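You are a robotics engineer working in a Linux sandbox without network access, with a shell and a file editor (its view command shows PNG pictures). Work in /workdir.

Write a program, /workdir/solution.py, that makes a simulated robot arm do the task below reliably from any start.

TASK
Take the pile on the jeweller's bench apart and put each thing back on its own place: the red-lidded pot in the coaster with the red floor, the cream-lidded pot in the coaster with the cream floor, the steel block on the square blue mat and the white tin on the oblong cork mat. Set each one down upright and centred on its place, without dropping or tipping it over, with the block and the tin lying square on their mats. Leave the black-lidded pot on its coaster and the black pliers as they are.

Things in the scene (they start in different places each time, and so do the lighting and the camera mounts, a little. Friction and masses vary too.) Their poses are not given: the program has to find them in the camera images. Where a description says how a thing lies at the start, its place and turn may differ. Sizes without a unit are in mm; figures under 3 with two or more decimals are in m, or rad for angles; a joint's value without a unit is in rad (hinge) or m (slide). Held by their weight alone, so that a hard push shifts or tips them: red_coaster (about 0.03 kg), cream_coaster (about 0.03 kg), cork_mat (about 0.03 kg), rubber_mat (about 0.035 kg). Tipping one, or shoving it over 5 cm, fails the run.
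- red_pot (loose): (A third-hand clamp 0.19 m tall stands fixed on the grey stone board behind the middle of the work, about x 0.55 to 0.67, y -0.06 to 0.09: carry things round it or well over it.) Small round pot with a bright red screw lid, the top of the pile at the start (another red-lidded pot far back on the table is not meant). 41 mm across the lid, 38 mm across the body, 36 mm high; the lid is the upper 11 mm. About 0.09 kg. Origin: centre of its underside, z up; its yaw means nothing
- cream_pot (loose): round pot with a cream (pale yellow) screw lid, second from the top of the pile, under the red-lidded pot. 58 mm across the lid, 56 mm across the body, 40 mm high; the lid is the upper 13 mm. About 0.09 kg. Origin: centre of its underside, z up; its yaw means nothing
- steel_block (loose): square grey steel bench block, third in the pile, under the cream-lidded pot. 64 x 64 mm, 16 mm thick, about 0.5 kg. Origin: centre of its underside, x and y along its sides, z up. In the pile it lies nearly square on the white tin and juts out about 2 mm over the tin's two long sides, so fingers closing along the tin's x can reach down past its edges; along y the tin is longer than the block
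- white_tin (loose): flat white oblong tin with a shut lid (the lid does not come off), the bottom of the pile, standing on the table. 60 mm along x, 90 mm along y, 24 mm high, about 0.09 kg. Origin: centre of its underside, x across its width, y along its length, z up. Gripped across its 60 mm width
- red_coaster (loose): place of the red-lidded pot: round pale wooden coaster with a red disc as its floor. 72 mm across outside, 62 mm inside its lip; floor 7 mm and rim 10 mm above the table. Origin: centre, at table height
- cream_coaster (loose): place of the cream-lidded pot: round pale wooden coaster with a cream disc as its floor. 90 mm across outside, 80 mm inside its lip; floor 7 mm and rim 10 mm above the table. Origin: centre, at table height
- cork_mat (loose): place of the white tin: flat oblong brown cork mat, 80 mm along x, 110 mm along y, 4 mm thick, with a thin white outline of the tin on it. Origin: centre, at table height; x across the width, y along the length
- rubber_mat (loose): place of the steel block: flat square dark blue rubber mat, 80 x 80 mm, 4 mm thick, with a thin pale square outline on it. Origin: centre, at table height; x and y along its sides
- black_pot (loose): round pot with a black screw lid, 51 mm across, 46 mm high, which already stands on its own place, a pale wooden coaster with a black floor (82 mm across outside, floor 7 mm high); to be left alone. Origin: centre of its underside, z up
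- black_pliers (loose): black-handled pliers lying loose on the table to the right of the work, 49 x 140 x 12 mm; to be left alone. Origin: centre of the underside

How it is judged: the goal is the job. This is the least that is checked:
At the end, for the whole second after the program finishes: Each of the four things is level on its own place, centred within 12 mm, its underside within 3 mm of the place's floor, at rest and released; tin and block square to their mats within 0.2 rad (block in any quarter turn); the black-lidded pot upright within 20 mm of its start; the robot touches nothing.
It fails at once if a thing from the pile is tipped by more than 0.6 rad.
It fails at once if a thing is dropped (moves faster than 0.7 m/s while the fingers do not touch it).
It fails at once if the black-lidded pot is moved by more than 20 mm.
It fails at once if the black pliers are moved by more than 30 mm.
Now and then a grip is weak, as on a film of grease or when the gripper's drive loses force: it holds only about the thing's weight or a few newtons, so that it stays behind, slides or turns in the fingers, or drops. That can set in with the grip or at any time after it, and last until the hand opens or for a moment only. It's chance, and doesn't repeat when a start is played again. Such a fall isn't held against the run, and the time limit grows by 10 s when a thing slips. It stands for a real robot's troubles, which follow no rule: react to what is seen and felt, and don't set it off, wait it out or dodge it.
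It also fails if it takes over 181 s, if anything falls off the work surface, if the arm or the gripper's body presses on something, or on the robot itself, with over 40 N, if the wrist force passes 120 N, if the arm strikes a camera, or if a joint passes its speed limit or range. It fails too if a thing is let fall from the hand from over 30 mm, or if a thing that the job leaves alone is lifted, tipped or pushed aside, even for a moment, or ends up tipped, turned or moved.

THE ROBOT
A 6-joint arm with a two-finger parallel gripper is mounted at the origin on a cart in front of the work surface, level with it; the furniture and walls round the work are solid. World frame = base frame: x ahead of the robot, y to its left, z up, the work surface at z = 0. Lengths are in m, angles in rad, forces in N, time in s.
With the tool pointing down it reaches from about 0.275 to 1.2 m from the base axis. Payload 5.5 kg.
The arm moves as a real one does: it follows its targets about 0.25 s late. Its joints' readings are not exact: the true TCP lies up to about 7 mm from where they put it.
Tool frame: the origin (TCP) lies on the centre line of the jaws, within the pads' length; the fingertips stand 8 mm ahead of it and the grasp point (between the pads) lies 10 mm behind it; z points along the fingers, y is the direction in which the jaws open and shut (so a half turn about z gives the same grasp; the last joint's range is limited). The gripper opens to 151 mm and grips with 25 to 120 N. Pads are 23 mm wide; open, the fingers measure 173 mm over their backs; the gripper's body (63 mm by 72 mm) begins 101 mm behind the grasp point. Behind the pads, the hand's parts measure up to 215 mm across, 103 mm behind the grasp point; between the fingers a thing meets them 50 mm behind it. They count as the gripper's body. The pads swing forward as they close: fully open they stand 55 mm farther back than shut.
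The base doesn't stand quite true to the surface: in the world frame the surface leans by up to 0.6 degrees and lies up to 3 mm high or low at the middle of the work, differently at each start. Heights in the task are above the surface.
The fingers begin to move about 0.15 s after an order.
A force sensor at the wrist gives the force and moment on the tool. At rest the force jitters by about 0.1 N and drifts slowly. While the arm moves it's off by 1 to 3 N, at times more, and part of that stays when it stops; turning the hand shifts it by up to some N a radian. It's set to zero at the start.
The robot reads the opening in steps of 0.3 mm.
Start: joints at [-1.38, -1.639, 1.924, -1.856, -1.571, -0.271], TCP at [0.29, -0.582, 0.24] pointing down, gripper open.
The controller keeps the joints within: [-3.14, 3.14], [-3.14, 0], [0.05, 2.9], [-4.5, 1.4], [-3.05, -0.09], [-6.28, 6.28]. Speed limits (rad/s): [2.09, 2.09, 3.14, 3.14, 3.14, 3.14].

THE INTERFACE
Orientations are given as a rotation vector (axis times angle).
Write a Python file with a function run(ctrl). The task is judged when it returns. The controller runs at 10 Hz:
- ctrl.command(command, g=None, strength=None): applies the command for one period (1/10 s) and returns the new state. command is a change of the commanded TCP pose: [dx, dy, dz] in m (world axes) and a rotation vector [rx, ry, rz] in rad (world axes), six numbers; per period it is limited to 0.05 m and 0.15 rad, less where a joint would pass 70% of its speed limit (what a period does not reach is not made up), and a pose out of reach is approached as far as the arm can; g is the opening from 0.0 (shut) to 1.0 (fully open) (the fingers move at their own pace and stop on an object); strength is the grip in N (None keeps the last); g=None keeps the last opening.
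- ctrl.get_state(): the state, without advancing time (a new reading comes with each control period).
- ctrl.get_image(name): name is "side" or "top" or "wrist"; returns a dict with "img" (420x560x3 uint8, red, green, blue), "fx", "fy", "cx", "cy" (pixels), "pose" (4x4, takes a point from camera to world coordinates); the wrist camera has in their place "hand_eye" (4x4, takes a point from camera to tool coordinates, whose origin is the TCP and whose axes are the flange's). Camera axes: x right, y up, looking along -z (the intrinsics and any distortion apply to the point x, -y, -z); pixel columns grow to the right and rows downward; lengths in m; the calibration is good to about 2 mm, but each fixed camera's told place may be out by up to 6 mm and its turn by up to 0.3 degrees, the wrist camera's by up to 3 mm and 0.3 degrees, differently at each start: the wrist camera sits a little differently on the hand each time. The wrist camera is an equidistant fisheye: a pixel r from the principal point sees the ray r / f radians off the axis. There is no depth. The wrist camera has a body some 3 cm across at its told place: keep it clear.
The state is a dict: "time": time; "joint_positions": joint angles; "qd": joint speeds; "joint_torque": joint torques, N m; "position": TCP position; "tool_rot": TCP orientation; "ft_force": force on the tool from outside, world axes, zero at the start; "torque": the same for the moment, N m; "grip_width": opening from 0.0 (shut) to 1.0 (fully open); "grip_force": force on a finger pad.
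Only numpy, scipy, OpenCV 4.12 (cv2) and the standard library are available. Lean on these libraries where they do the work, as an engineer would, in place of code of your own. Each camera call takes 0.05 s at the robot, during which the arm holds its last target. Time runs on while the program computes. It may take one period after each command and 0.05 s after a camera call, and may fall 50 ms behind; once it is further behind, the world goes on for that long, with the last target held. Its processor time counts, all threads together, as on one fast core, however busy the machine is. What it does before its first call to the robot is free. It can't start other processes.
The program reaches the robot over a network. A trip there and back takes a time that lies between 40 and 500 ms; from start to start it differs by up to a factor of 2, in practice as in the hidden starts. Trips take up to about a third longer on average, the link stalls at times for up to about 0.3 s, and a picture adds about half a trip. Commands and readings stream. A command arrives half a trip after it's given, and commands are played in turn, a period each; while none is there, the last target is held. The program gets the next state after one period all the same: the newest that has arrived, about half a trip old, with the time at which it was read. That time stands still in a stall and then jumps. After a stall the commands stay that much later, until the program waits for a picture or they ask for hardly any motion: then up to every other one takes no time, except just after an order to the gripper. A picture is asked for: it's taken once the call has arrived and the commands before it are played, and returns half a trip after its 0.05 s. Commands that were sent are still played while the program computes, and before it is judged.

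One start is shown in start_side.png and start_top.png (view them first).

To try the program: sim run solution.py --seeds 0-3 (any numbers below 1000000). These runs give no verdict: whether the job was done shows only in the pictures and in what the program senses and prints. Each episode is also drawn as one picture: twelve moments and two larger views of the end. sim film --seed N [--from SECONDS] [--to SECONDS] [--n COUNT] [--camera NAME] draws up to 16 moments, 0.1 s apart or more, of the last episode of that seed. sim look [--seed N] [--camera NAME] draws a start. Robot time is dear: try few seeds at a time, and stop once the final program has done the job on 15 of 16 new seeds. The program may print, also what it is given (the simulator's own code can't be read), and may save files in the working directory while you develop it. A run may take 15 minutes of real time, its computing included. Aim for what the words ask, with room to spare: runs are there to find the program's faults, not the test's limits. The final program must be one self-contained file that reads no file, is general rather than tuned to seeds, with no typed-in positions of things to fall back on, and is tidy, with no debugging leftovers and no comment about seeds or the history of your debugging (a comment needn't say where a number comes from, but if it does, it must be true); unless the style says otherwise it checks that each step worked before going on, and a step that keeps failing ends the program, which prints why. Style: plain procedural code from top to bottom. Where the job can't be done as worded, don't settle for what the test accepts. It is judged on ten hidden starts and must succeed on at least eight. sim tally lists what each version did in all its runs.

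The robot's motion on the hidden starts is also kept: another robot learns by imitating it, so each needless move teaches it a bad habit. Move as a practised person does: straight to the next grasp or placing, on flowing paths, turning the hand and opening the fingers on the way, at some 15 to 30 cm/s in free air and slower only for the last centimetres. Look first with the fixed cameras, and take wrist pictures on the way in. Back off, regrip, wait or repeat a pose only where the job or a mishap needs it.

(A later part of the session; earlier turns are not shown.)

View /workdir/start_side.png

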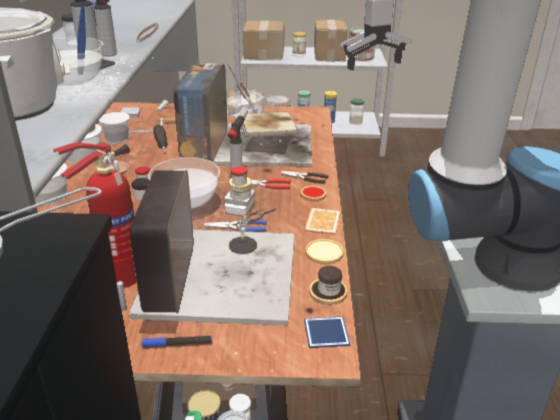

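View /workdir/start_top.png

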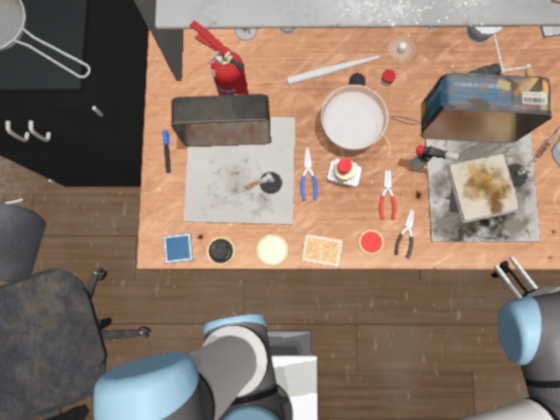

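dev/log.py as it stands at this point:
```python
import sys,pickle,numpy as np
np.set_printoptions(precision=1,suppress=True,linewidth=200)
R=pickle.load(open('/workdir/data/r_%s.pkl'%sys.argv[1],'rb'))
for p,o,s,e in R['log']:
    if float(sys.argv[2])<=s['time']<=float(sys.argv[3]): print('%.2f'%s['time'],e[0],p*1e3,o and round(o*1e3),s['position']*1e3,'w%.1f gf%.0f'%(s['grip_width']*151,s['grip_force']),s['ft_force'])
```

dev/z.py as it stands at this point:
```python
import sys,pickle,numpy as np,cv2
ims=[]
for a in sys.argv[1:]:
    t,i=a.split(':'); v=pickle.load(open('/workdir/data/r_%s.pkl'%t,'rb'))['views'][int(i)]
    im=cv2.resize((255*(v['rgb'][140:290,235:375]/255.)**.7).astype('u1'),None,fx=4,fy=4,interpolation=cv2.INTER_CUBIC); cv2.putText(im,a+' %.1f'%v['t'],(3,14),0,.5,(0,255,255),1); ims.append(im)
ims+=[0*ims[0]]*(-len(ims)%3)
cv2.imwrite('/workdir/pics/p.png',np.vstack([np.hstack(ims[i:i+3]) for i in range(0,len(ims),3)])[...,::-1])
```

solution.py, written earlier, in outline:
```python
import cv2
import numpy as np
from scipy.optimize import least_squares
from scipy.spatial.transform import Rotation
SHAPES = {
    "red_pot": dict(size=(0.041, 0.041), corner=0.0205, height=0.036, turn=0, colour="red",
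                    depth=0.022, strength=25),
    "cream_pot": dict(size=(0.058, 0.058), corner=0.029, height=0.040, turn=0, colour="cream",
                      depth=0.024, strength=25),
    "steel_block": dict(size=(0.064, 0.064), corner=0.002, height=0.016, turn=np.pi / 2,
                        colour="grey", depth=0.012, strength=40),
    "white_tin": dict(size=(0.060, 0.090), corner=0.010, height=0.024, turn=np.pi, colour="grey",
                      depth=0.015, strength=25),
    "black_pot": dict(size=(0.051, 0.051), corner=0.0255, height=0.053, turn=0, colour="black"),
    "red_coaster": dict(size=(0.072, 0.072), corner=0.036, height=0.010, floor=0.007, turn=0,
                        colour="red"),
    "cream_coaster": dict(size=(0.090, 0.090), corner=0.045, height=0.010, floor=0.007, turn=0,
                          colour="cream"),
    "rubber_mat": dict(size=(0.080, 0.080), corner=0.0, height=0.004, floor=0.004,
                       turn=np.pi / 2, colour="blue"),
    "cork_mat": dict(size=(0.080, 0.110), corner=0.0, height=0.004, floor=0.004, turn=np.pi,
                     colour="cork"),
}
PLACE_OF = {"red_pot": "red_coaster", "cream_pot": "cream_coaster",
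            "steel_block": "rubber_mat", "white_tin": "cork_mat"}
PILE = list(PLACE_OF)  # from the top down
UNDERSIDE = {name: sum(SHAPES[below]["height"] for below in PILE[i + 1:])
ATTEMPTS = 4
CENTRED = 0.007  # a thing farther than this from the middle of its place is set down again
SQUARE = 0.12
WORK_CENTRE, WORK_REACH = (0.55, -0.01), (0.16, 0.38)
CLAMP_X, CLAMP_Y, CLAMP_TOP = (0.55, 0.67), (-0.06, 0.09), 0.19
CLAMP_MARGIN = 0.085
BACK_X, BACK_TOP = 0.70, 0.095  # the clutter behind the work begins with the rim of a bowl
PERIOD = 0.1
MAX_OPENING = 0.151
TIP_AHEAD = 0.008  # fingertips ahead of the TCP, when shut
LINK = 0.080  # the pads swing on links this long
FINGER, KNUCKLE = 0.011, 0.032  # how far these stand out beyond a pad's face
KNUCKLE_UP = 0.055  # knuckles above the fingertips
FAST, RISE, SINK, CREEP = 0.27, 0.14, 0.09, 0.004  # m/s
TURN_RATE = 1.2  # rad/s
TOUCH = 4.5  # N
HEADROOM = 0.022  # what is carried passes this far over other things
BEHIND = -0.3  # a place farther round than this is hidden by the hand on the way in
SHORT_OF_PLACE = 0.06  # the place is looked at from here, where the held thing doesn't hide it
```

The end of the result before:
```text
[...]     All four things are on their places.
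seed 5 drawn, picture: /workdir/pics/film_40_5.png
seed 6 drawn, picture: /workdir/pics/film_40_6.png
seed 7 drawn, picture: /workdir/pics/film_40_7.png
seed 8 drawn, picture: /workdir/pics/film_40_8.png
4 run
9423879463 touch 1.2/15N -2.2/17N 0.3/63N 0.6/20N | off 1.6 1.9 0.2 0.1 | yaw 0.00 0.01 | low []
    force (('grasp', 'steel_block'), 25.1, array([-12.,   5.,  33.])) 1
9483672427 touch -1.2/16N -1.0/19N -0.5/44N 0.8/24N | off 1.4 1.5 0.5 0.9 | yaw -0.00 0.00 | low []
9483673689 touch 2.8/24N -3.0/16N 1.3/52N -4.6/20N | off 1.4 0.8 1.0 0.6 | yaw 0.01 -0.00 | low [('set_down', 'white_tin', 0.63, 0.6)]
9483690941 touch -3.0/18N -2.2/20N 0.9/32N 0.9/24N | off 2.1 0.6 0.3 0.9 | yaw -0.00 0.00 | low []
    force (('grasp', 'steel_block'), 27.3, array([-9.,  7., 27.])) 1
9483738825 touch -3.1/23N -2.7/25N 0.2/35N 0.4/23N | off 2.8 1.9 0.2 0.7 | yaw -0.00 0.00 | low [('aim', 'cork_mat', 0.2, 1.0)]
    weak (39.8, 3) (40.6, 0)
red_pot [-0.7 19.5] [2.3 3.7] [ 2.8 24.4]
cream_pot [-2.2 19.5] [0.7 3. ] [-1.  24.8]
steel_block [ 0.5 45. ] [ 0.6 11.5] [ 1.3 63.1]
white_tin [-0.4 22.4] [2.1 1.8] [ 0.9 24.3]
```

```bash
cd /workdir; python3 dev/show.py 9483738825; python3 dev/log.py 9483738825 38.5 43|cut -c1-140; python3 dev/log.py 9423879463 24.6 25.6|cut -c1-140;  python3 dev/log.py 9423879463 29 31.4|cut -c1-140; python3 dev/z.py 9483673689:{9,10,11}; cp pics/p.png pics/q.png;python3 dev/show.py 9483673689|tail -9; python3 dev/show.py 9483738825 >/dev/null
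```

View /workdir/pics/p.png

View /workdir/pics/q.png

```text
  3.4 approach  red_pot       (array([ 3.3, -4.3,  1. ,  0. ]), array([ 563.3, -264.3,   81. ,    0. ])) 0.92 0.95
  3.4 approach  red_coaster   (array([ 0.1, -6. ,  4.6,  0. ]), array([442.6, 104. ,   4.6,   0. ])) 0.86 0.96
  3.4 approach  cream_coaster (array([-0.3, -2.2,  1.2,  0. ]), array([449.7, -24.7,   1.2,   0. ])) 0.78 0.95
  8.0 aim       red_pot       (array([ 0.3, -0.2, -1.3,  0. ]), array([447.5,  42.5,  43.1,   0.1])) 0.61 1.00
  8.0 aim       red_coaster   (array([ 0.7,  5. , -3.2,  0. ]), array([443. , 109.3,   1. ,   0. ])) 0.87 0.90
 12.1 set_down  red_pot       (array([2.7, 0.7, 0. , 0. ]), array([446. , 110. ,   8.9,   0.1])) 0.69 0.82
 15.2 approach  cream_pot     (array([0.9, 2.7, 1.3, 0. ]), array([ 564.3, -261.6,   42.5,    0. ])) 0.51 0.73
 19.5 aim       cream_pot     (array([-0.3, -1. , -1.6,  0. ]), array([456.9, -87.4,  41.1,   0. ])) 0.47 0.87
 19.5 aim       cream_coaster (array([ 1.8,  1.4, -0.3,  0. ]), array([452.2, -23.8,   2.1,   0. ])) 0.67 0.93
 23.3 set_down  cream_pot     (array([1.9, 0.2, 0. , 0. ]), array([454. , -23.6,   8.9,   0. ])) 0.50 0.80
 25.9 approach  steel_block   (array([  4.3,   2.6,   2.3, -91.8]), array([ 565.4, -262.2,   28.1,  808.2])) 0.81 0.98
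 31.1 aim       steel_block   (array([ 0.7,  0. , -0.6,  7.7]), array([ 453.4,  205.3,   40.1, 1677.5])) 0.63 1.00
 31.1 aim       rubber_mat    (array([  0.3,   0.6,   1.3, -15. ]), array([452.8, 268.1,   1.3,  85. ])) 0.53 1.00
 34.1 set_down  steel_block   (array([-0. ,  0.2,  0. , -2.7]), array([ 452.8,  268.3,    5.5, 1653. ])) 0.85 0.86
 37.7 approach  white_tin     (array([ -0.6,   0.1,   0.5, -90.4]), array([ 564.4, -261.8,    3.5,  809.6])) 0.77 1.00
 44.0 approach  white_tin     (array([-0.2, -0.6, -0.1,  4.2]), array([ 562.4, -262.5,    3.6,  775.7])) 0.76 0.99
 47.8 aim       white_tin     (array([ 0.2, -0.1, -0.6, -4. ]), array([ 439.1, -190.8,   73.9,   -0.4])) 0.46 0.97
 47.8 aim       cork_mat      (array([  3.2,   2.6,   1.1, -53.6]), array([ 440.7, -187.4,    1.1,  -53.6])) 0.20 1.00
 50.8 set_down  white_tin     (array([ 0.6, -0.4,  0. ,  2. ]), array([ 441.4, -188.3,    6.4,  -51.6])) 0.64 0.92
[(0.0, 'approach'), (3.4, 'grasp'), (5.3, 'carry'), (8.0, 'aim'), (8.0, 'set_down'), (12.1, 'approach'), (15.2, 'grasp'), (17.2, 'carry'), (19.5, 'aim'), (19.5, 'set_down'), (23.3, 'approach'), (25.9, 'grasp'), (27.8, 'carry'), (31.1, 'aim'), (31.1, 'set_down'), (34.1, 'approach'), (37.7, 'grasp'), (39.5, 'carry'), (40.6, 'find_again'), (42.1, 'approach'), (44.0, 'grasp'), (45.7, 'carry'), (47.8, 'aim'), (47.8, 'set_down')]
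red_pot touch-goal -3.1 mm peak 23 N
cream_pot touch-goal -2.7 mm peak 25 N
steel_block touch-goal 0.2 mm peak 35 N
white_tin touch-goal 0.4 mm peak 23 N
38.59 grasp [ 564.3 -261.8   23.7 -761.2] 80 [ 564.7 -261.9   51.3] w79.9 gf0 [0.7 0.3 0.7]
38.69 grasp [ 564.3 -261.8   18.8 -761.2] 80 [ 564.6 -261.9   45.3] w79.9 gf0 [-0.1 -0.  -0.4]
38.80 grasp [ 564.3 -261.8   15.8 -761.2] 80 [ 564.5 -261.9   37.9] w79.9 gf0 [ 0.3 -0.3  0.5]
38.88 grasp [ 564.3 -261.8   14.5 -761.2] 80 [ 564.5 -261.8   32.8] w79.9 gf0 [ 1.  -0.8 -0.7]
38.99 grasp [ 564.3 -261.8   14.2 -761.2] 80 [ 564.4 -261.8   25.7] w79.9 gf0 [ 0.  -0.2  0.5]
39.08 grasp [ 564.3 -261.8   14.2 -761.2] 0.0 [ 564.3 -261.8   21.4] w79.9 gf0 [ 0.8 -0.1  0.1]
39.19 grasp [ 564.3 -261.8   14.2 -761.2] 0.0 [ 564.3 -261.8   17.9] w79.9 gf0 [ 0.1  0.5 -0.4]
39.30 grasp [ 564.3 -261.8   14.2 -761.2] 0.0 [ 564.3 -261.7   15.9] w79.9 gf0 [ 0.1  0.1 -0.2]
39.38 grasp [ 564.3 -261.8   14.2 -761.2] 0.0 [ 564.3 -261.7   15.1] w71.0 gf0 [ 0.2  0.2 -0.3]
39.49 grasp [ 564.3 -261.8   14.2 -761.2] 0.0 [ 564.6 -261.9   14.9] w58.7 gf28 [-1.6  2.2 10.1]
39.59 carry [ 564.3 -261.8   14.7 -761.2] None [ 564.7 -262.1   14.8] w58.7 gf28 [-1.5  1.6  9.5]
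39.68 carry [ 564.3 -261.8   17.  -761.2] None [ 564.7 -262.    14.7] w58.7 gf28 [ 0.6 -0.2  2.9]
39.79 carry [ 563.8 -261.5   22.  -764.5] None [ 564.4 -261.8   14.4] w59.5 gf3 [-0.  -0.   0.1]
39.80 carry [ 561.4 -260.1   29.7 -780.1] None [ 564.4 -261.8   14.3] w59.5 gf3 [-0.1 -0.   0.1]
39.98 carry [ 555.3 -256.7   38.9 -818.7] None [ 564.2 -261.7   15.6] w59.5 gf3 [ 0.2  0.3 -1. ]
40.09 carry [ 544.8 -250.7   47.9 -886.2] None [ 564.1 -261.6   18.2] w59.5 gf3 [ 1.  -0.1 -0.2]
40.19 carry [ 530.  -242.3   55.7 -980.4] None [ 563.6 -261.3   21.1] w59.5 gf3 [ 0.9 -0.3 -0.6]
40.28 carry [  512.5  -232.4    62.3 -1092.2] None [ 562.  -260.4   25.5] w59.5 gf2 [ 1.1 -0.6 -1.3]
40.39 carry [  493.9  -221.9    68.4 -1211. ] None [ 557.6 -258.    33. ] w53.4 gf0 [ 1.2  0.5 -1.8]
40.49 carry [  475.8  -211.7    74.3 -1326.6] None [ 550.  -253.8   40.9] w28.5 gf0 [ 1.1 -0.6 -0.1]
40.58 carry [  475.8  -211.7    74.3 -1326.6] None [ 540.9 -248.7   47.6] w7.0 gf0 [ 0.5 -1.3 -0.9]
40.69 find_again [  476.5  -211.7    75.  -1326.6] None [ 524.5 -239.6   56.5] w0.0 gf0 [ 2.2 -0.5 -0.8]
40.79 find_again [  479.6  -212.2    78.  -1326.6] None [ 508.2 -230.4   63.4] w0.0 gf0 [ 2.  -0.7 -0.9]
40.89 find_again [  486.8  -213.2    84.9 -1326.6] None [ 493.8 -222.1   68.8] w0.0 gf0 [-0.8  1.8  0.4]
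40.98 find_again [  498.2  -214.7    95.9 -1326.6] None [ 486.1 -217.4   72.2] w0.0 gf0 [-0.6  1.6 -0.3]
41.09 find_again [  511.2  -216.5   108.4 -1326.6] 80 [ 483.1 -214.5   75.8] w0.0 gf0 [-1.   0.5  0.3]
41.19 find_again [  522.6  -218.1   119.4 -1326.6] 80 [ 485.4 -213.8   80.9] w0.0 gf0 [-1.2  1.8 -1.2]
41.29 find_again [  529.8  -219.1   126.3 -1326.6] 80 [ 492.  -214.4   88.6] w0.0 gf0 [-1.4  0.8 -2.2]
41.39 find_again [  532.9  -219.5   129.3 -1326.6] 80 [ 501.5 -215.6   98.4] w12.9 gf0 [-1.   1.  -0.7]
41.48 find_again [  533.7  -219.6   130.  -1326.6] 80 [ 510.1 -216.9  106.9] w26.3 gf0 [1.2 0.9 1.3]
41.58 find_again [  533.7  -219.6   130.  -1326.6] None [ 519.7 -218.1  116.3] w43.6 gf0 [ 1.1 -0.1  0.7]
41.68 find_again [  533.7  -219.6   130.  -1326.6] None [ 525.9 -218.9  122.4] w59.8 gf0 [0.3 0.8 1.2]
41.79 find_again [  533.7  -219.6   130.  -1326.6] None [ 529.9 -219.3  126.3] w77.1 gf0 [-0.2  0.7  0.4]
42.36 approach [  533.9  -219.9   129.5 -1322.7] None [ 533.6 -219.6  129.9] w79.9 gf0 [-0.2  0.2 -0.1]
42.45 approach [  534.8  -221.3   127.3 -1305.7] None [ 533.6 -219.6  129.9] w79.9 gf0 [-0.   0.  -0.1]
42.54 approach [  537.   -224.5   122.3 -1266.1] None [ 533.6 -219.6  129.9] w79.9 gf0 [-0.1  0.  -0. ]
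42.66 approach [  540.6  -229.8   113.9 -1200.2] None [ 533.8 -219.9  129.5] w79.9 gf0 [-0.2  0.3 -0.1]
42.73 approach [  545.5  -236.8   102.6 -1111.8] None [ 534.3 -220.5  128.7] w79.9 gf0 [0.4 0.1 0.5]
42.86 approach [  550.8  -244.7    90.1 -1014. ] 80 [ 535.9 -222.8  125.1] w79.9 gf0 [-0.2  1.1 -0. ]
42.97 approach [ 555.7 -251.8   78.8 -925.6] 80 [ 538.7 -226.8  118.9] w79.9 gf0 [ 0.2  1.4 -0.5]
24.67 grasp [  436.2   -33.6    34.6 -1630.1] 0.0 [436.2 -33.7  40.8] w84.1 gf0 [-0.6  0.6  0.2]
24.78 grasp [  436.2   -33.6    34.6 -1630.1] 0.0 [436.2 -33.6  37.8] w84.1 gf0 [-0.8  0.4  0. ]
24.88 grasp [  436.2   -33.6    34.6 -1630.1] 0.0 [436.2 -33.6  36.3] w84.1 gf0 [-0.2  0.4 -0.1]
24.98 grasp [  436.2   -33.6    34.6 -1630.1] 0.0 [436.2 -33.7  35.4] w76.3 gf0 [-0.1 -0.1 -0.3]
25.07 grasp [  436.2   -33.6    34.6 -1630.1] 0.0 [436.4 -33.8  35.2] w62.9 gf35 [-11.5   4.5  33.4]
25.18 carry [  436.2   -33.6    35.1 -1630.1] None [436.8 -34.   35.5] w62.6 gf43 [-4.8  3.  18.4]
25.28 carry [  436.2   -33.4    37.1 -1630. ] None [436.9 -34.   35.5] w62.6 gf43 [-4.1  2.4 18.3]
25.37 carry [  436.4   -31.7    41.4 -1629.2] None [436.9 -34.   35.4] w62.6 gf43 [-4.3  2.6 18.7]
25.48 carry [  437.1   -26.4    47.6 -1626.8] None [436.9 -34.1  35.5] w62.6 gf43 [-3.8  2.5 17.8]
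25.58 carry [  438.5   -15.7    54.8 -1621.8] None [436.9 -34.   35.6] w62.6 gf42 [ 1.9 -0.8  4.5]
29.08 set_down [  451.5    97.3    15.8 -1622.4] None [451.   97.4  17.5] w62.6 gf44 [ 0.2  0.3 -4.8]
29.18 set_down [  451.5    97.3    15.4 -1622.4] None [451.   97.4  17.2] w62.6 gf44 [ 0.3 -0.1 -4.8]
29.26 set_down [  451.5    97.3    15.  -1622.4] None [451.   97.4  16.8] w62.6 gf44 [-0.   0.1 -4.9]
29.38 set_down [  451.5    97.3    14.6 -1622.4] None [451.1  97.4  16.4] w62.6 gf44 [-0.   0.  -4.8]
29.48 set_down [  451.5    97.3    14.2 -1622.4] None [451.1  97.4  16. ] w62.6 gf45 [-5.6  0.7  6.7]
29.58 set_down [  451.5    97.3    16.  -1622.4] 79 [451.2  97.4  15.9] w62.6 gf46 [-14.9   1.7  24. ]
29.66 set_down [  451.5    97.3    16.  -1622.4] None [451.3  97.4  15.8] w62.6 gf47 [-21.2   2.2  36.5]
29.78 set_down [  451.5    97.3    16.  -1622.4] None [451.4  97.3  15.7] w62.6 gf49 [-32.2   3.7  57.7]
29.88 set_down [  451.5    97.3    16.  -1622.4] None [451.4  97.3  15.7] w62.6 gf49 [-33.    3.6  57.9]
30.51 approach [  451.5    97.3    16.5 -1622.4] None [451.5  97.3  16. ] w78.8 gf0 [ 0.2  0.1 -0.1]
30.61 approach [  451.5    97.3    18.8 -1622.4] None [451.5  97.3  16. ] w78.8 gf0 [0.3 0.1 0. ]
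30.71 approach [  451.4    96.4    23.7 -1622.8] None [451.5  97.3  16.1] w78.8 gf0 [ 0.1  0.2 -0. ]
30.79 approach [  450.9    92.3    31.  -1624.3] None [451.4  97.3  16.4] w78.8 gf0 [0.1 0.4 0.1]
30.90 approach [  449.8    82.7    39.2 -1627.9] None [451.4  97.2  18. ] w78.8 gf0 [ 0.1 -0.  -0. ]
31.00 approach [  447.9    66.5    46.6 -1633.8] None [451.3  96.4  21.2] w78.8 gf0 [-0.   0.5 -0.1]
31.11 approach [  445.3    44.5    52.4 -1641.9] 80 [451.   93.2  26.7] w78.8 gf0 [-0.2  0.2 -0.4]
31.21 approach [  442.5    20.2    56.6 -1650.9] 80 [450.4  86.7  33.1] w78.8 gf0 [0.4 1.1 0.3]
31.31 approach [  439.9    -1.9    59.9 -1659.1] 80 [449.4  75.5  39.8] w78.8 gf0 [ 0.7  2.2 -1.1]
 34.5 approach  white_tin     (array([ -3. ,  -4.2,   0.8, -29.6]), array([ 638.3, -251.1,   -0.5, -729.6])) 0.86 0.95
 39.4 aim       white_tin     (array([ 1.8,  0. , -0.4, -1.3]), array([ 511.2, -293.1,   40.1,  190.8])) 0.53 0.94
 39.4 aim       cork_mat      (array([ 7.4, -1.6,  8.4,  8.3]), array([ 457.4, -314.1,    8.4,  208.3])) 0.36 1.00
 43.6 set_down  white_tin     (array([ 0.2,  0.5,  0. , -3.8]), array([ 457.3, -316.3,    6.2,  204.5])) 0.63 0.60
[(0.0, 'approach'), (3.6, 'grasp'), (5.6, 'carry'), (7.8, 'aim'), (7.8, 'set_down'), (10.2, 'approach'), (12.8, 'grasp'), (14.7, 'carry'), (16.5, 'aim'), (16.5, 'set_down'), (20.2, 'approach'), (22.4, 'grasp'), (25.9, 'carry'), (28.8, 'aim'), (28.8, 'set_down'), (31.4, 'approach'), (34.5, 'grasp'), (36.9, 'carry'), (39.4, 'aim'), (39.4, 'set_down')]
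red_pot touch-goal 2.8 mm peak 24 N
cream_pot touch-goal -3.0 mm peak 16 N
steel_block touch-goal 1.3 mm peak 52 N
white_tin touch-goal -4.6 mm peak 20 N
```

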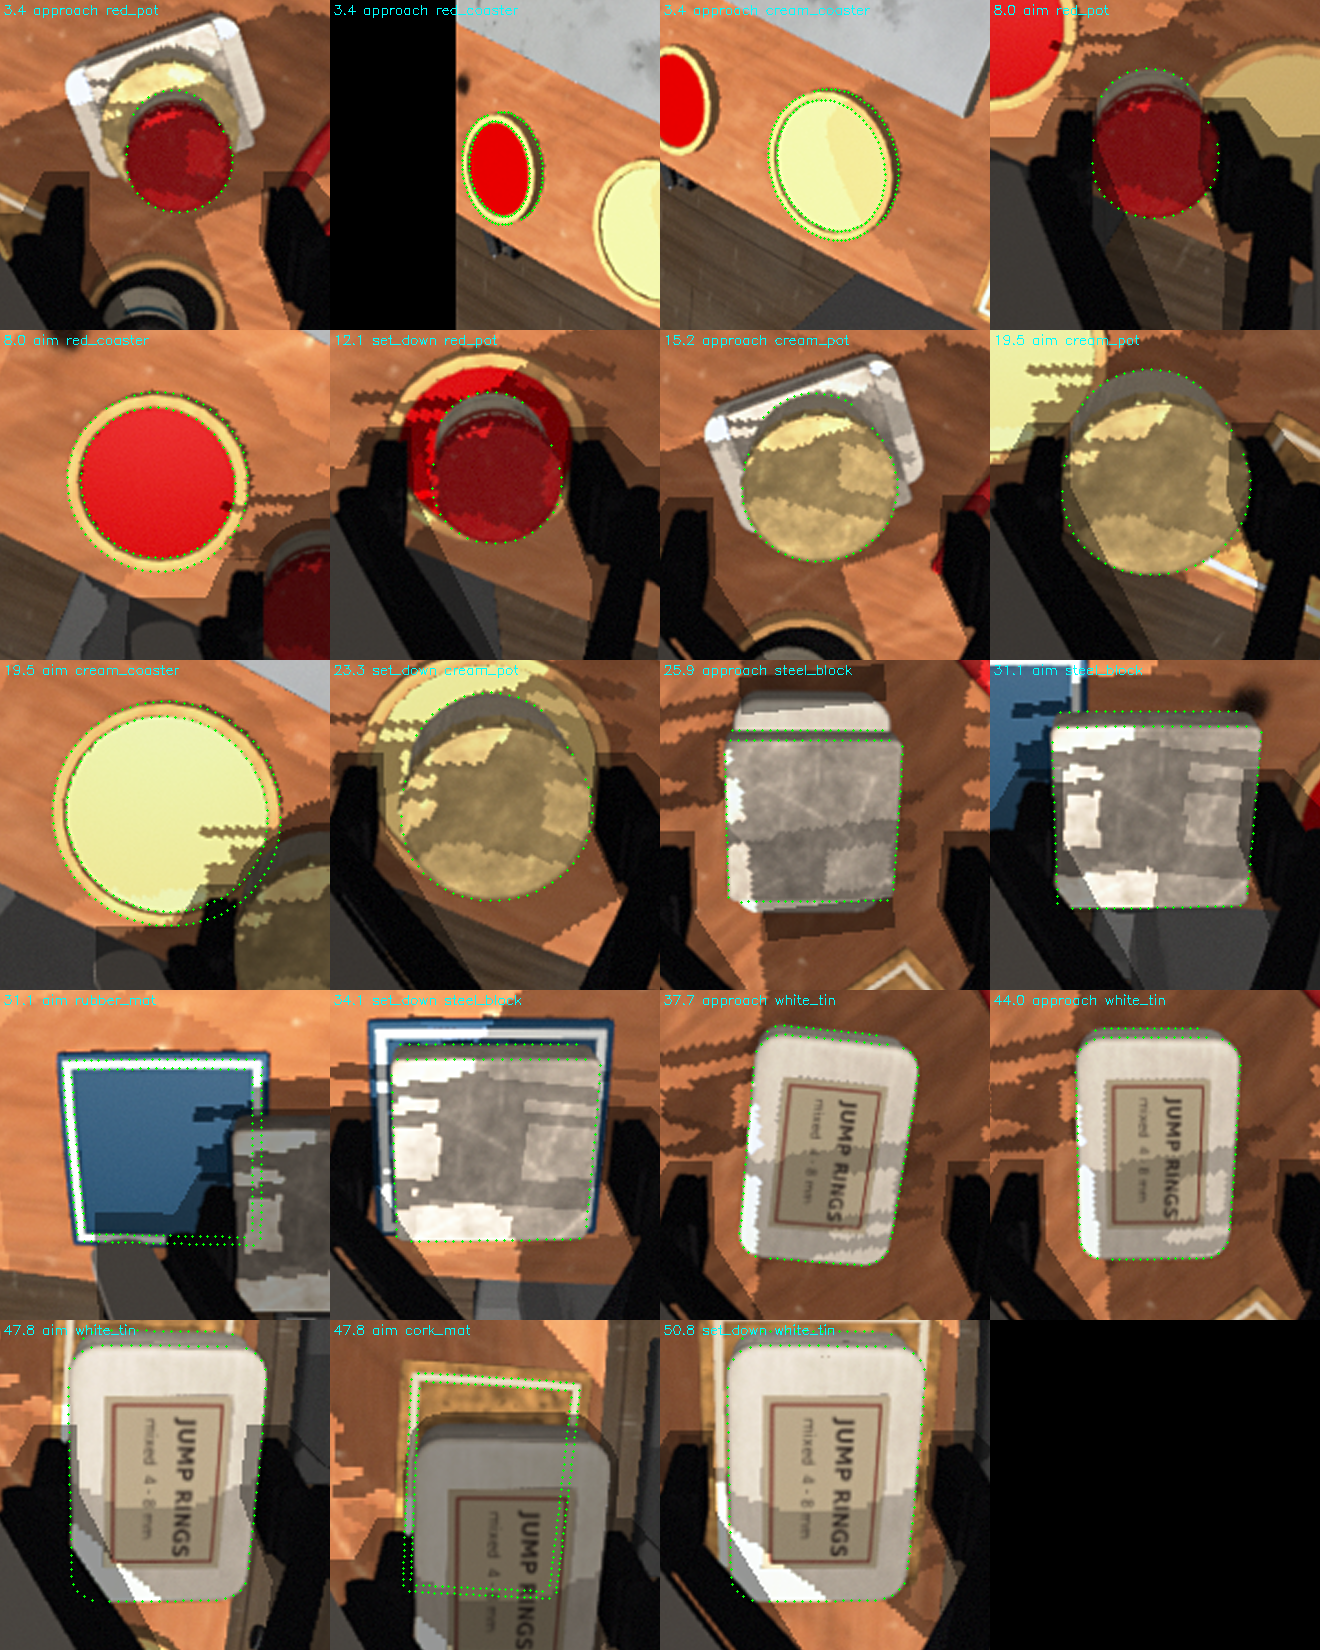

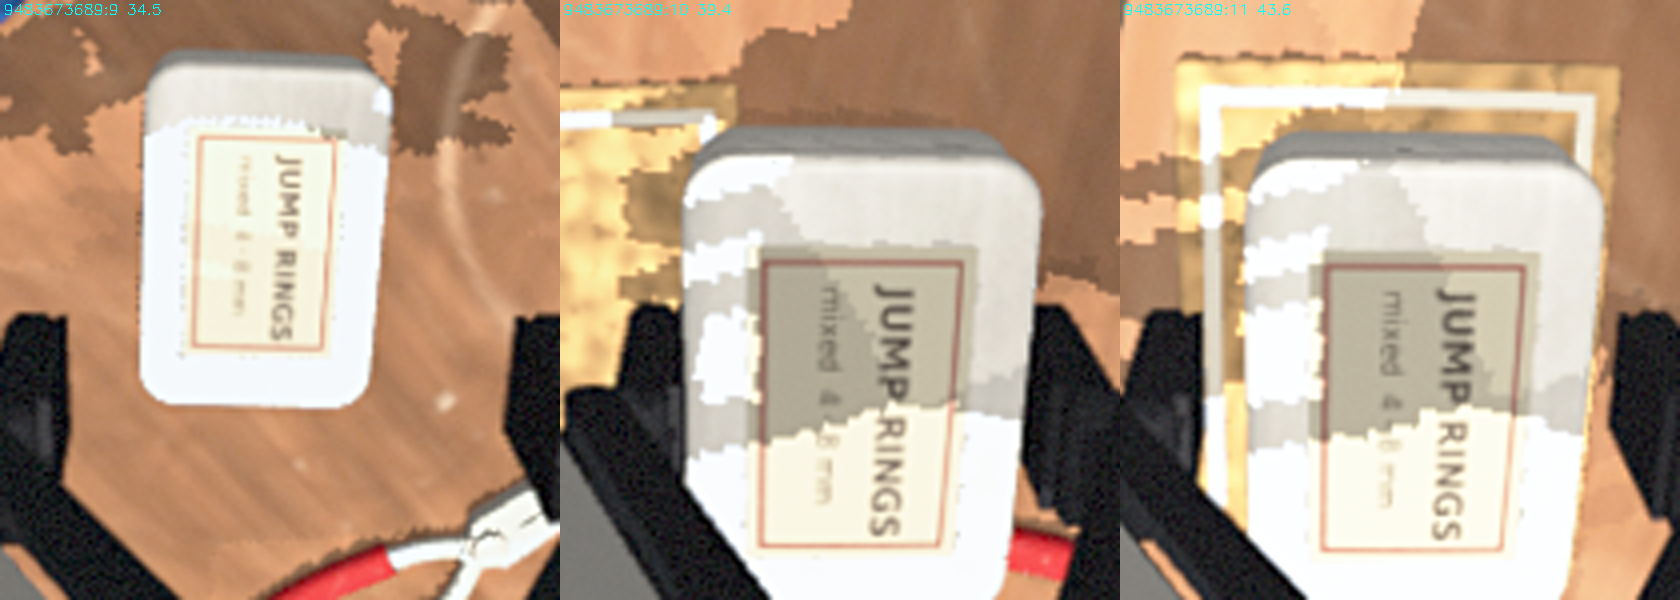

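```bash
cd /workdir; python3 dev/show.py 9483673689|head -16; python3 dev/log.py 9483673689 21.5 37.2|cut -c1-130|awk 'NR%4==0'; cat > dev/clear.py <<'E'
import sys,glob,numpy as np
sys.path[:0]=['/workdir','/workdir/dev']
import solution as S, show
for f in sorted(glob.glob('/workdir/data/r_*.pkl')):
    R=show.load(f[-14:-4]); L=R['log']; out=[]; turn=[]
    for i in range(1,len(L)):
        if L[i-1][3][0]=='set_down' and L[i][3][0]=='approach':
            n=L[i-1][3][1]; p0=L[i][2]['position']; w=S.SHAPES[n]['size'][0]
            need=S.SHAPES[n]['depth']-(S.tip_below_tcp(w)-S.tip_below_tcp(w+.016))+.003
            P=np.array([l[2]['position']-p0 for l in L[i:i+12]]); k=np.argmax(P[:,2]>need)
            out.append('%.1f'%(1e3*np.interp(need,P[k-1:k+1,2],np.linalg.norm(P[k-1:k+1,:2],axis=1))))
    for n in S.PILE:
        g=[l[0][3] for l in L if l[3]==('grasp',n)]
        if g: turn.append('%.2f'%(g[-1]-g[0]))
    print(f[-14:-4],'sideways at clear',out,'turn in grasp',turn,'total turn %.1f'%np.abs(np.diff([l[0][3] for l in L])).sum())
E
python3 dev/clear.py
```

View /workdir/pics/p.png

```text
  3.6 approach  red_pot       (array([ 9.4, -4.5, -2.3,  0. ]), array([ 641.9, -249.5,   77.7,    0. ])) 0.88 1.00
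  3.6 approach  red_coaster   (array([ 6.4, -2.8,  1.4,  0. ]), array([446.4, -40.3,   1.4,   0. ])) 0.87 0.96
  3.6 approach  cream_coaster (array([ 5.5, -4.5, -0.6,  0. ]), array([ 473. , -169.5,   -0.6,    0. ])) 0.69 0.97
  3.6 approach  rubber_mat    (array([ 1.9,  0.5, -4.1, 38.4]), array([ 451.9,  100.5,   -4.1, -261.6])) 0.77 1.00
  7.8 aim       red_pot       (array([ 0.5, -2.3, -2.4,  0. ]), array([ 457.8, -102.3,   39.3,   -0. ])) 0.61 1.00
  7.8 aim       red_coaster   (array([-1.8,  0.5, -2.9,  0. ]), array([444.5, -39.7,  -1.6,   0. ])) 0.86 0.99
 10.2 set_down  red_pot       (array([1.3, 0.2, 0. , 0. ]), array([445.9, -39.6,   5.6,  -0. ])) 0.73 0.81
 12.8 approach  cream_pot     (array([-2.6,  1.9, -0.6,  0. ]), array([ 639.4, -247.3,   37.9,    0. ])) 0.66 0.73
 16.5 aim       cream_pot     (array([ 2.1, -1.2, -1.7,  0. ]), array([ 530.8, -196.6,   38.9,  520.4])) 0.60 1.00
 16.5 aim       cream_coaster (array([-1.2,  0.9, -1.2,  0. ]), array([ 472.3, -168.6,   -1. ,    0. ])) 0.62 0.87
 20.2 set_down  cream_pot     (array([0.1, 0.8, 0. , 0. ]), array([ 472.3, -167.9,    5.9,  520.4])) 0.62 0.78
 22.4 approach  steel_block   (array([  4.7,   1.9,   0.9, -13.1]), array([ 641.1, -246.8,   23.2, -713.1])) 0.72 0.92
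 28.8 aim       steel_block   (array([  1.4,  -1.3,   0.5, -14.7]), array([ 455.4,   37.1,   38.7, -276.9])) 0.64 0.81
 28.8 aim       rubber_mat    (array([ 2.3, -0.7,  1.9, -6.2]), array([ 455.4,   98.4,   -0.3, -267.8])) 0.79 1.00
 31.4 set_down  steel_block   (array([-0.3, -0.9,  0. , 13.3]), array([ 455.1,   97.4,    3.1, -254.5])) 0.82 0.85
 34.5 approach  white_tin     (array([ -3. ,  -4.2,   0.8, -29.6]), array([ 638.3, -251.1,   -0.5, -729.6])) 0.86 0.95
21.83 approach [ 638.7 -246.8  112.5 2366.8] 84 [ 602.7 -230.3  102.6] w84.1 gf0 [ 3.1 -0.   0.9]
22.23 approach [ 639.5 -247.2  112.8 2370.8] None [ 636.2 -245.7  111.9] w84.1 gf0 [ 1.2 -0.   0.2]
22.98 grasp [ 639.6 -247.2  112.  2232.5] None [ 639.4 -247.2  112.7] w84.1 gf0 [ 0.2 -0.3 -0.1]
23.38 grasp [ 640.1 -247.1  109.7 1793.8] None [ 639.7 -247.2  111.7] w84.1 gf0 [ 0.3 -1.1  0.6]
23.79 grasp [ 640.7 -247.   107.3 1332.1] 84 [ 640.2 -247.1  109.4] w84.1 gf0 [-0.3 -1.1 -1.3]
24.19 grasp [ 641.2 -246.9  100.6  931.9] 84 [ 640.8 -247.   106.9] w84.1 gf0 [-0.2 -0.9  0.5]
24.58 grasp [ 641.3 -246.9   71.1  857.7] 84 [ 641.3 -247.    96.9] w84.1 gf0 [ 0.3 -0.8 -0. ]
24.99 grasp [ 641.3 -246.9   38.2  857.7] 84 [ 641.4 -247.    66.9] w84.1 gf0 [ 0.  -0.5  0.3]
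25.39 grasp [ 641.3 -246.9   27.8  857.7] 84 [ 641.3 -246.9   37.3] w84.1 gf0 [-0.3 -0.4 -0.1]
25.79 grasp [ 641.3 -246.9   27.8  857.7] 0.0 [ 641.2 -246.9   28.4] w64.3 gf1 [-0.4 -0.3  0.7]
26.19 carry [ 641.2 -246.8   35.7  857.8] None [ 641.8 -247.2   28.8] w62.6 gf45 [-0.6 -0.2  8.4]
26.59 carry [ 614.1 -227.9   67.3  897.1] None [ 639.1 -245.3   40.9] w62.6 gf44 [ 0.8 -0.4 -7. ]
26.99 carry [ 531.6 -170.1   73.6 1016.6] None [ 601.5 -219.1   67.1] w62.6 gf44 [ 1.9 -1.5 -5.9]
27.39 carry [ 465.9  -98.1   73.6 1142.1] None [ 522.1 -162.1   74.2] w62.6 gf44 [-0.5 -0.1 -7.3]
27.79 carry [ 456.3    0.    66.4 1262.8] None [468.1 -84.2  73.3] w62.6 gf44 [-1.8 -1.4 -6.1]
28.19 carry [ 455.    38.7   44.8 1308.8] None [457.2   4.6  61.6] w62.6 gf44 [-0.4  1.9 -4.8]
28.59 carry [ 455.    39.1   43.8 1309.2] None [454.7  36.6  45.5] w62.6 gf44 [-0.1 -0.1 -6. ]
29.29 set_down [ 454.8   66.2   41.  1313. ] None [454.5  41.   43.3] w62.6 gf44 [ 0.1 -1.1 -5.9]
29.70 set_down [ 454.6   99.4   20.8 1317.6] None [454.6  74.2  37.4] w62.6 gf44 [-0.1  0.1 -5.9]
30.10 set_down [ 454.6   99.8   11.7 1317.7] None [454.1  97.6  19.1] w62.6 gf44 [ 0.3  0.5 -5.3]
30.49 set_down [ 454.6   99.8   10.4 1317.7] None [454.   99.8  11.8] w62.6 gf44 [ 0.6 -0.4 -5.7]
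30.89 set_down [ 454.6   99.8   10.4 1317.7] 79 [454.2  99.8  10.3] w62.6 gf47 [-18.7   1.   29.4]
31.52 approach [ 454.6   99.8   10.9 1317.7] None [454.6  99.8  10.4] w78.5 gf0 [ 0.2 -0.7  0. ]
31.92 approach [ 454.9   85.8   36.  1303.5] None [454.5  99.5  13.5] w78.5 gf0 [ 0.2 -0.7 -0.5]
32.33 approach [ 457.    -1.    66.1 1215.6] 80 [455.8  72.8  41.2] w78.5 gf0 [1.7 1.7 0.3]
32.73 approach [ 467.3 -101.5   81.2 1109.6] 80 [459.1 -13.7  67. ] w79.9 gf0 [-0.  -0.3 -2.1]
33.12 approach [ 534.  -171.8   95.8 1003.5] 80 [ 477.4 -107.9   83.1] w79.9 gf0 [-0.5 -1.6 -1.1]
33.52 approach [ 615.6 -228.9  109.6  902.6] 80 [ 544.8 -177.6   98.6] w79.9 gf0 [-1.3 -0.9  0.6]
33.92 approach [ 641.3 -246.9  114.   870.8] 80 [ 617.7 -230.3  110.7] w79.9 gf0 [ 0.8 -2.6 -0. ]
34.67 grasp [ 641.2 -247.   113.7  869.8] None [ 641.1 -246.8  114. ] w79.9 gf0 [ 0.  -0.4 -0. ]
35.08 grasp [ 638.8 -250.5   97.4  846.5] None [ 640.8 -247.6  112.3] w79.9 gf0 [-0.1 -0.3 -0.1]
35.48 grasp [ 638.2 -251.3   62.8  841.2] 80 [ 638.9 -250.6   92.4] w79.9 gf0 [ 1.2 -0.1  0. ]
35.87 grasp [ 638.2 -251.3   27.9  841.2] 80 [ 638.4 -251.3   59.5] w79.9 gf0 [ 0.3 -0.6  0.1]
36.27 grasp [ 638.2 -251.3   10.3  841.2] 80 [ 638.3 -251.3   25.6] w79.9 gf0 [-0.  -0.2 -0.2]
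36.67 grasp [ 638.2 -251.3   10.   841.2] 0.0 [ 638.2 -251.3   11.4] w76.3 gf0 [ 0.2 -0.9 -0.4]
37.07 carry [ 638.2 -251.3   12.6  841.2] None [ 638.7 -251.6   10.7] w58.7 gf28 [-2.   0.4 11. ]
9423879463 sideways at clear ['12.4', '8.2', '4.3'] turn in grasp ['0.00', '0.00', '0.04', '0.03'] total turn 0.9
9483672427 sideways at clear ['0.0', '10.6', '3.8'] turn in grasp ['0.00', '0.00', '0.01', '0.02'] total turn 4.5
9483673689 sideways at clear ['16.1', '6.8', '3.9'] turn in grasp ['0.00', '0.00', '-1.51', '-0.03'] total turn 6.9
9483690941 sideways at clear ['10.6', '7.4', '4.0'] turn in grasp ['0.00', '0.26', '-0.03', '-0.03'] total turn 5.7
9483738825 sideways at clear ['10.4', '7.8', '3.9'] turn in grasp ['0.00', '0.00', '0.01', '-0.12'] total turn 6.5
```

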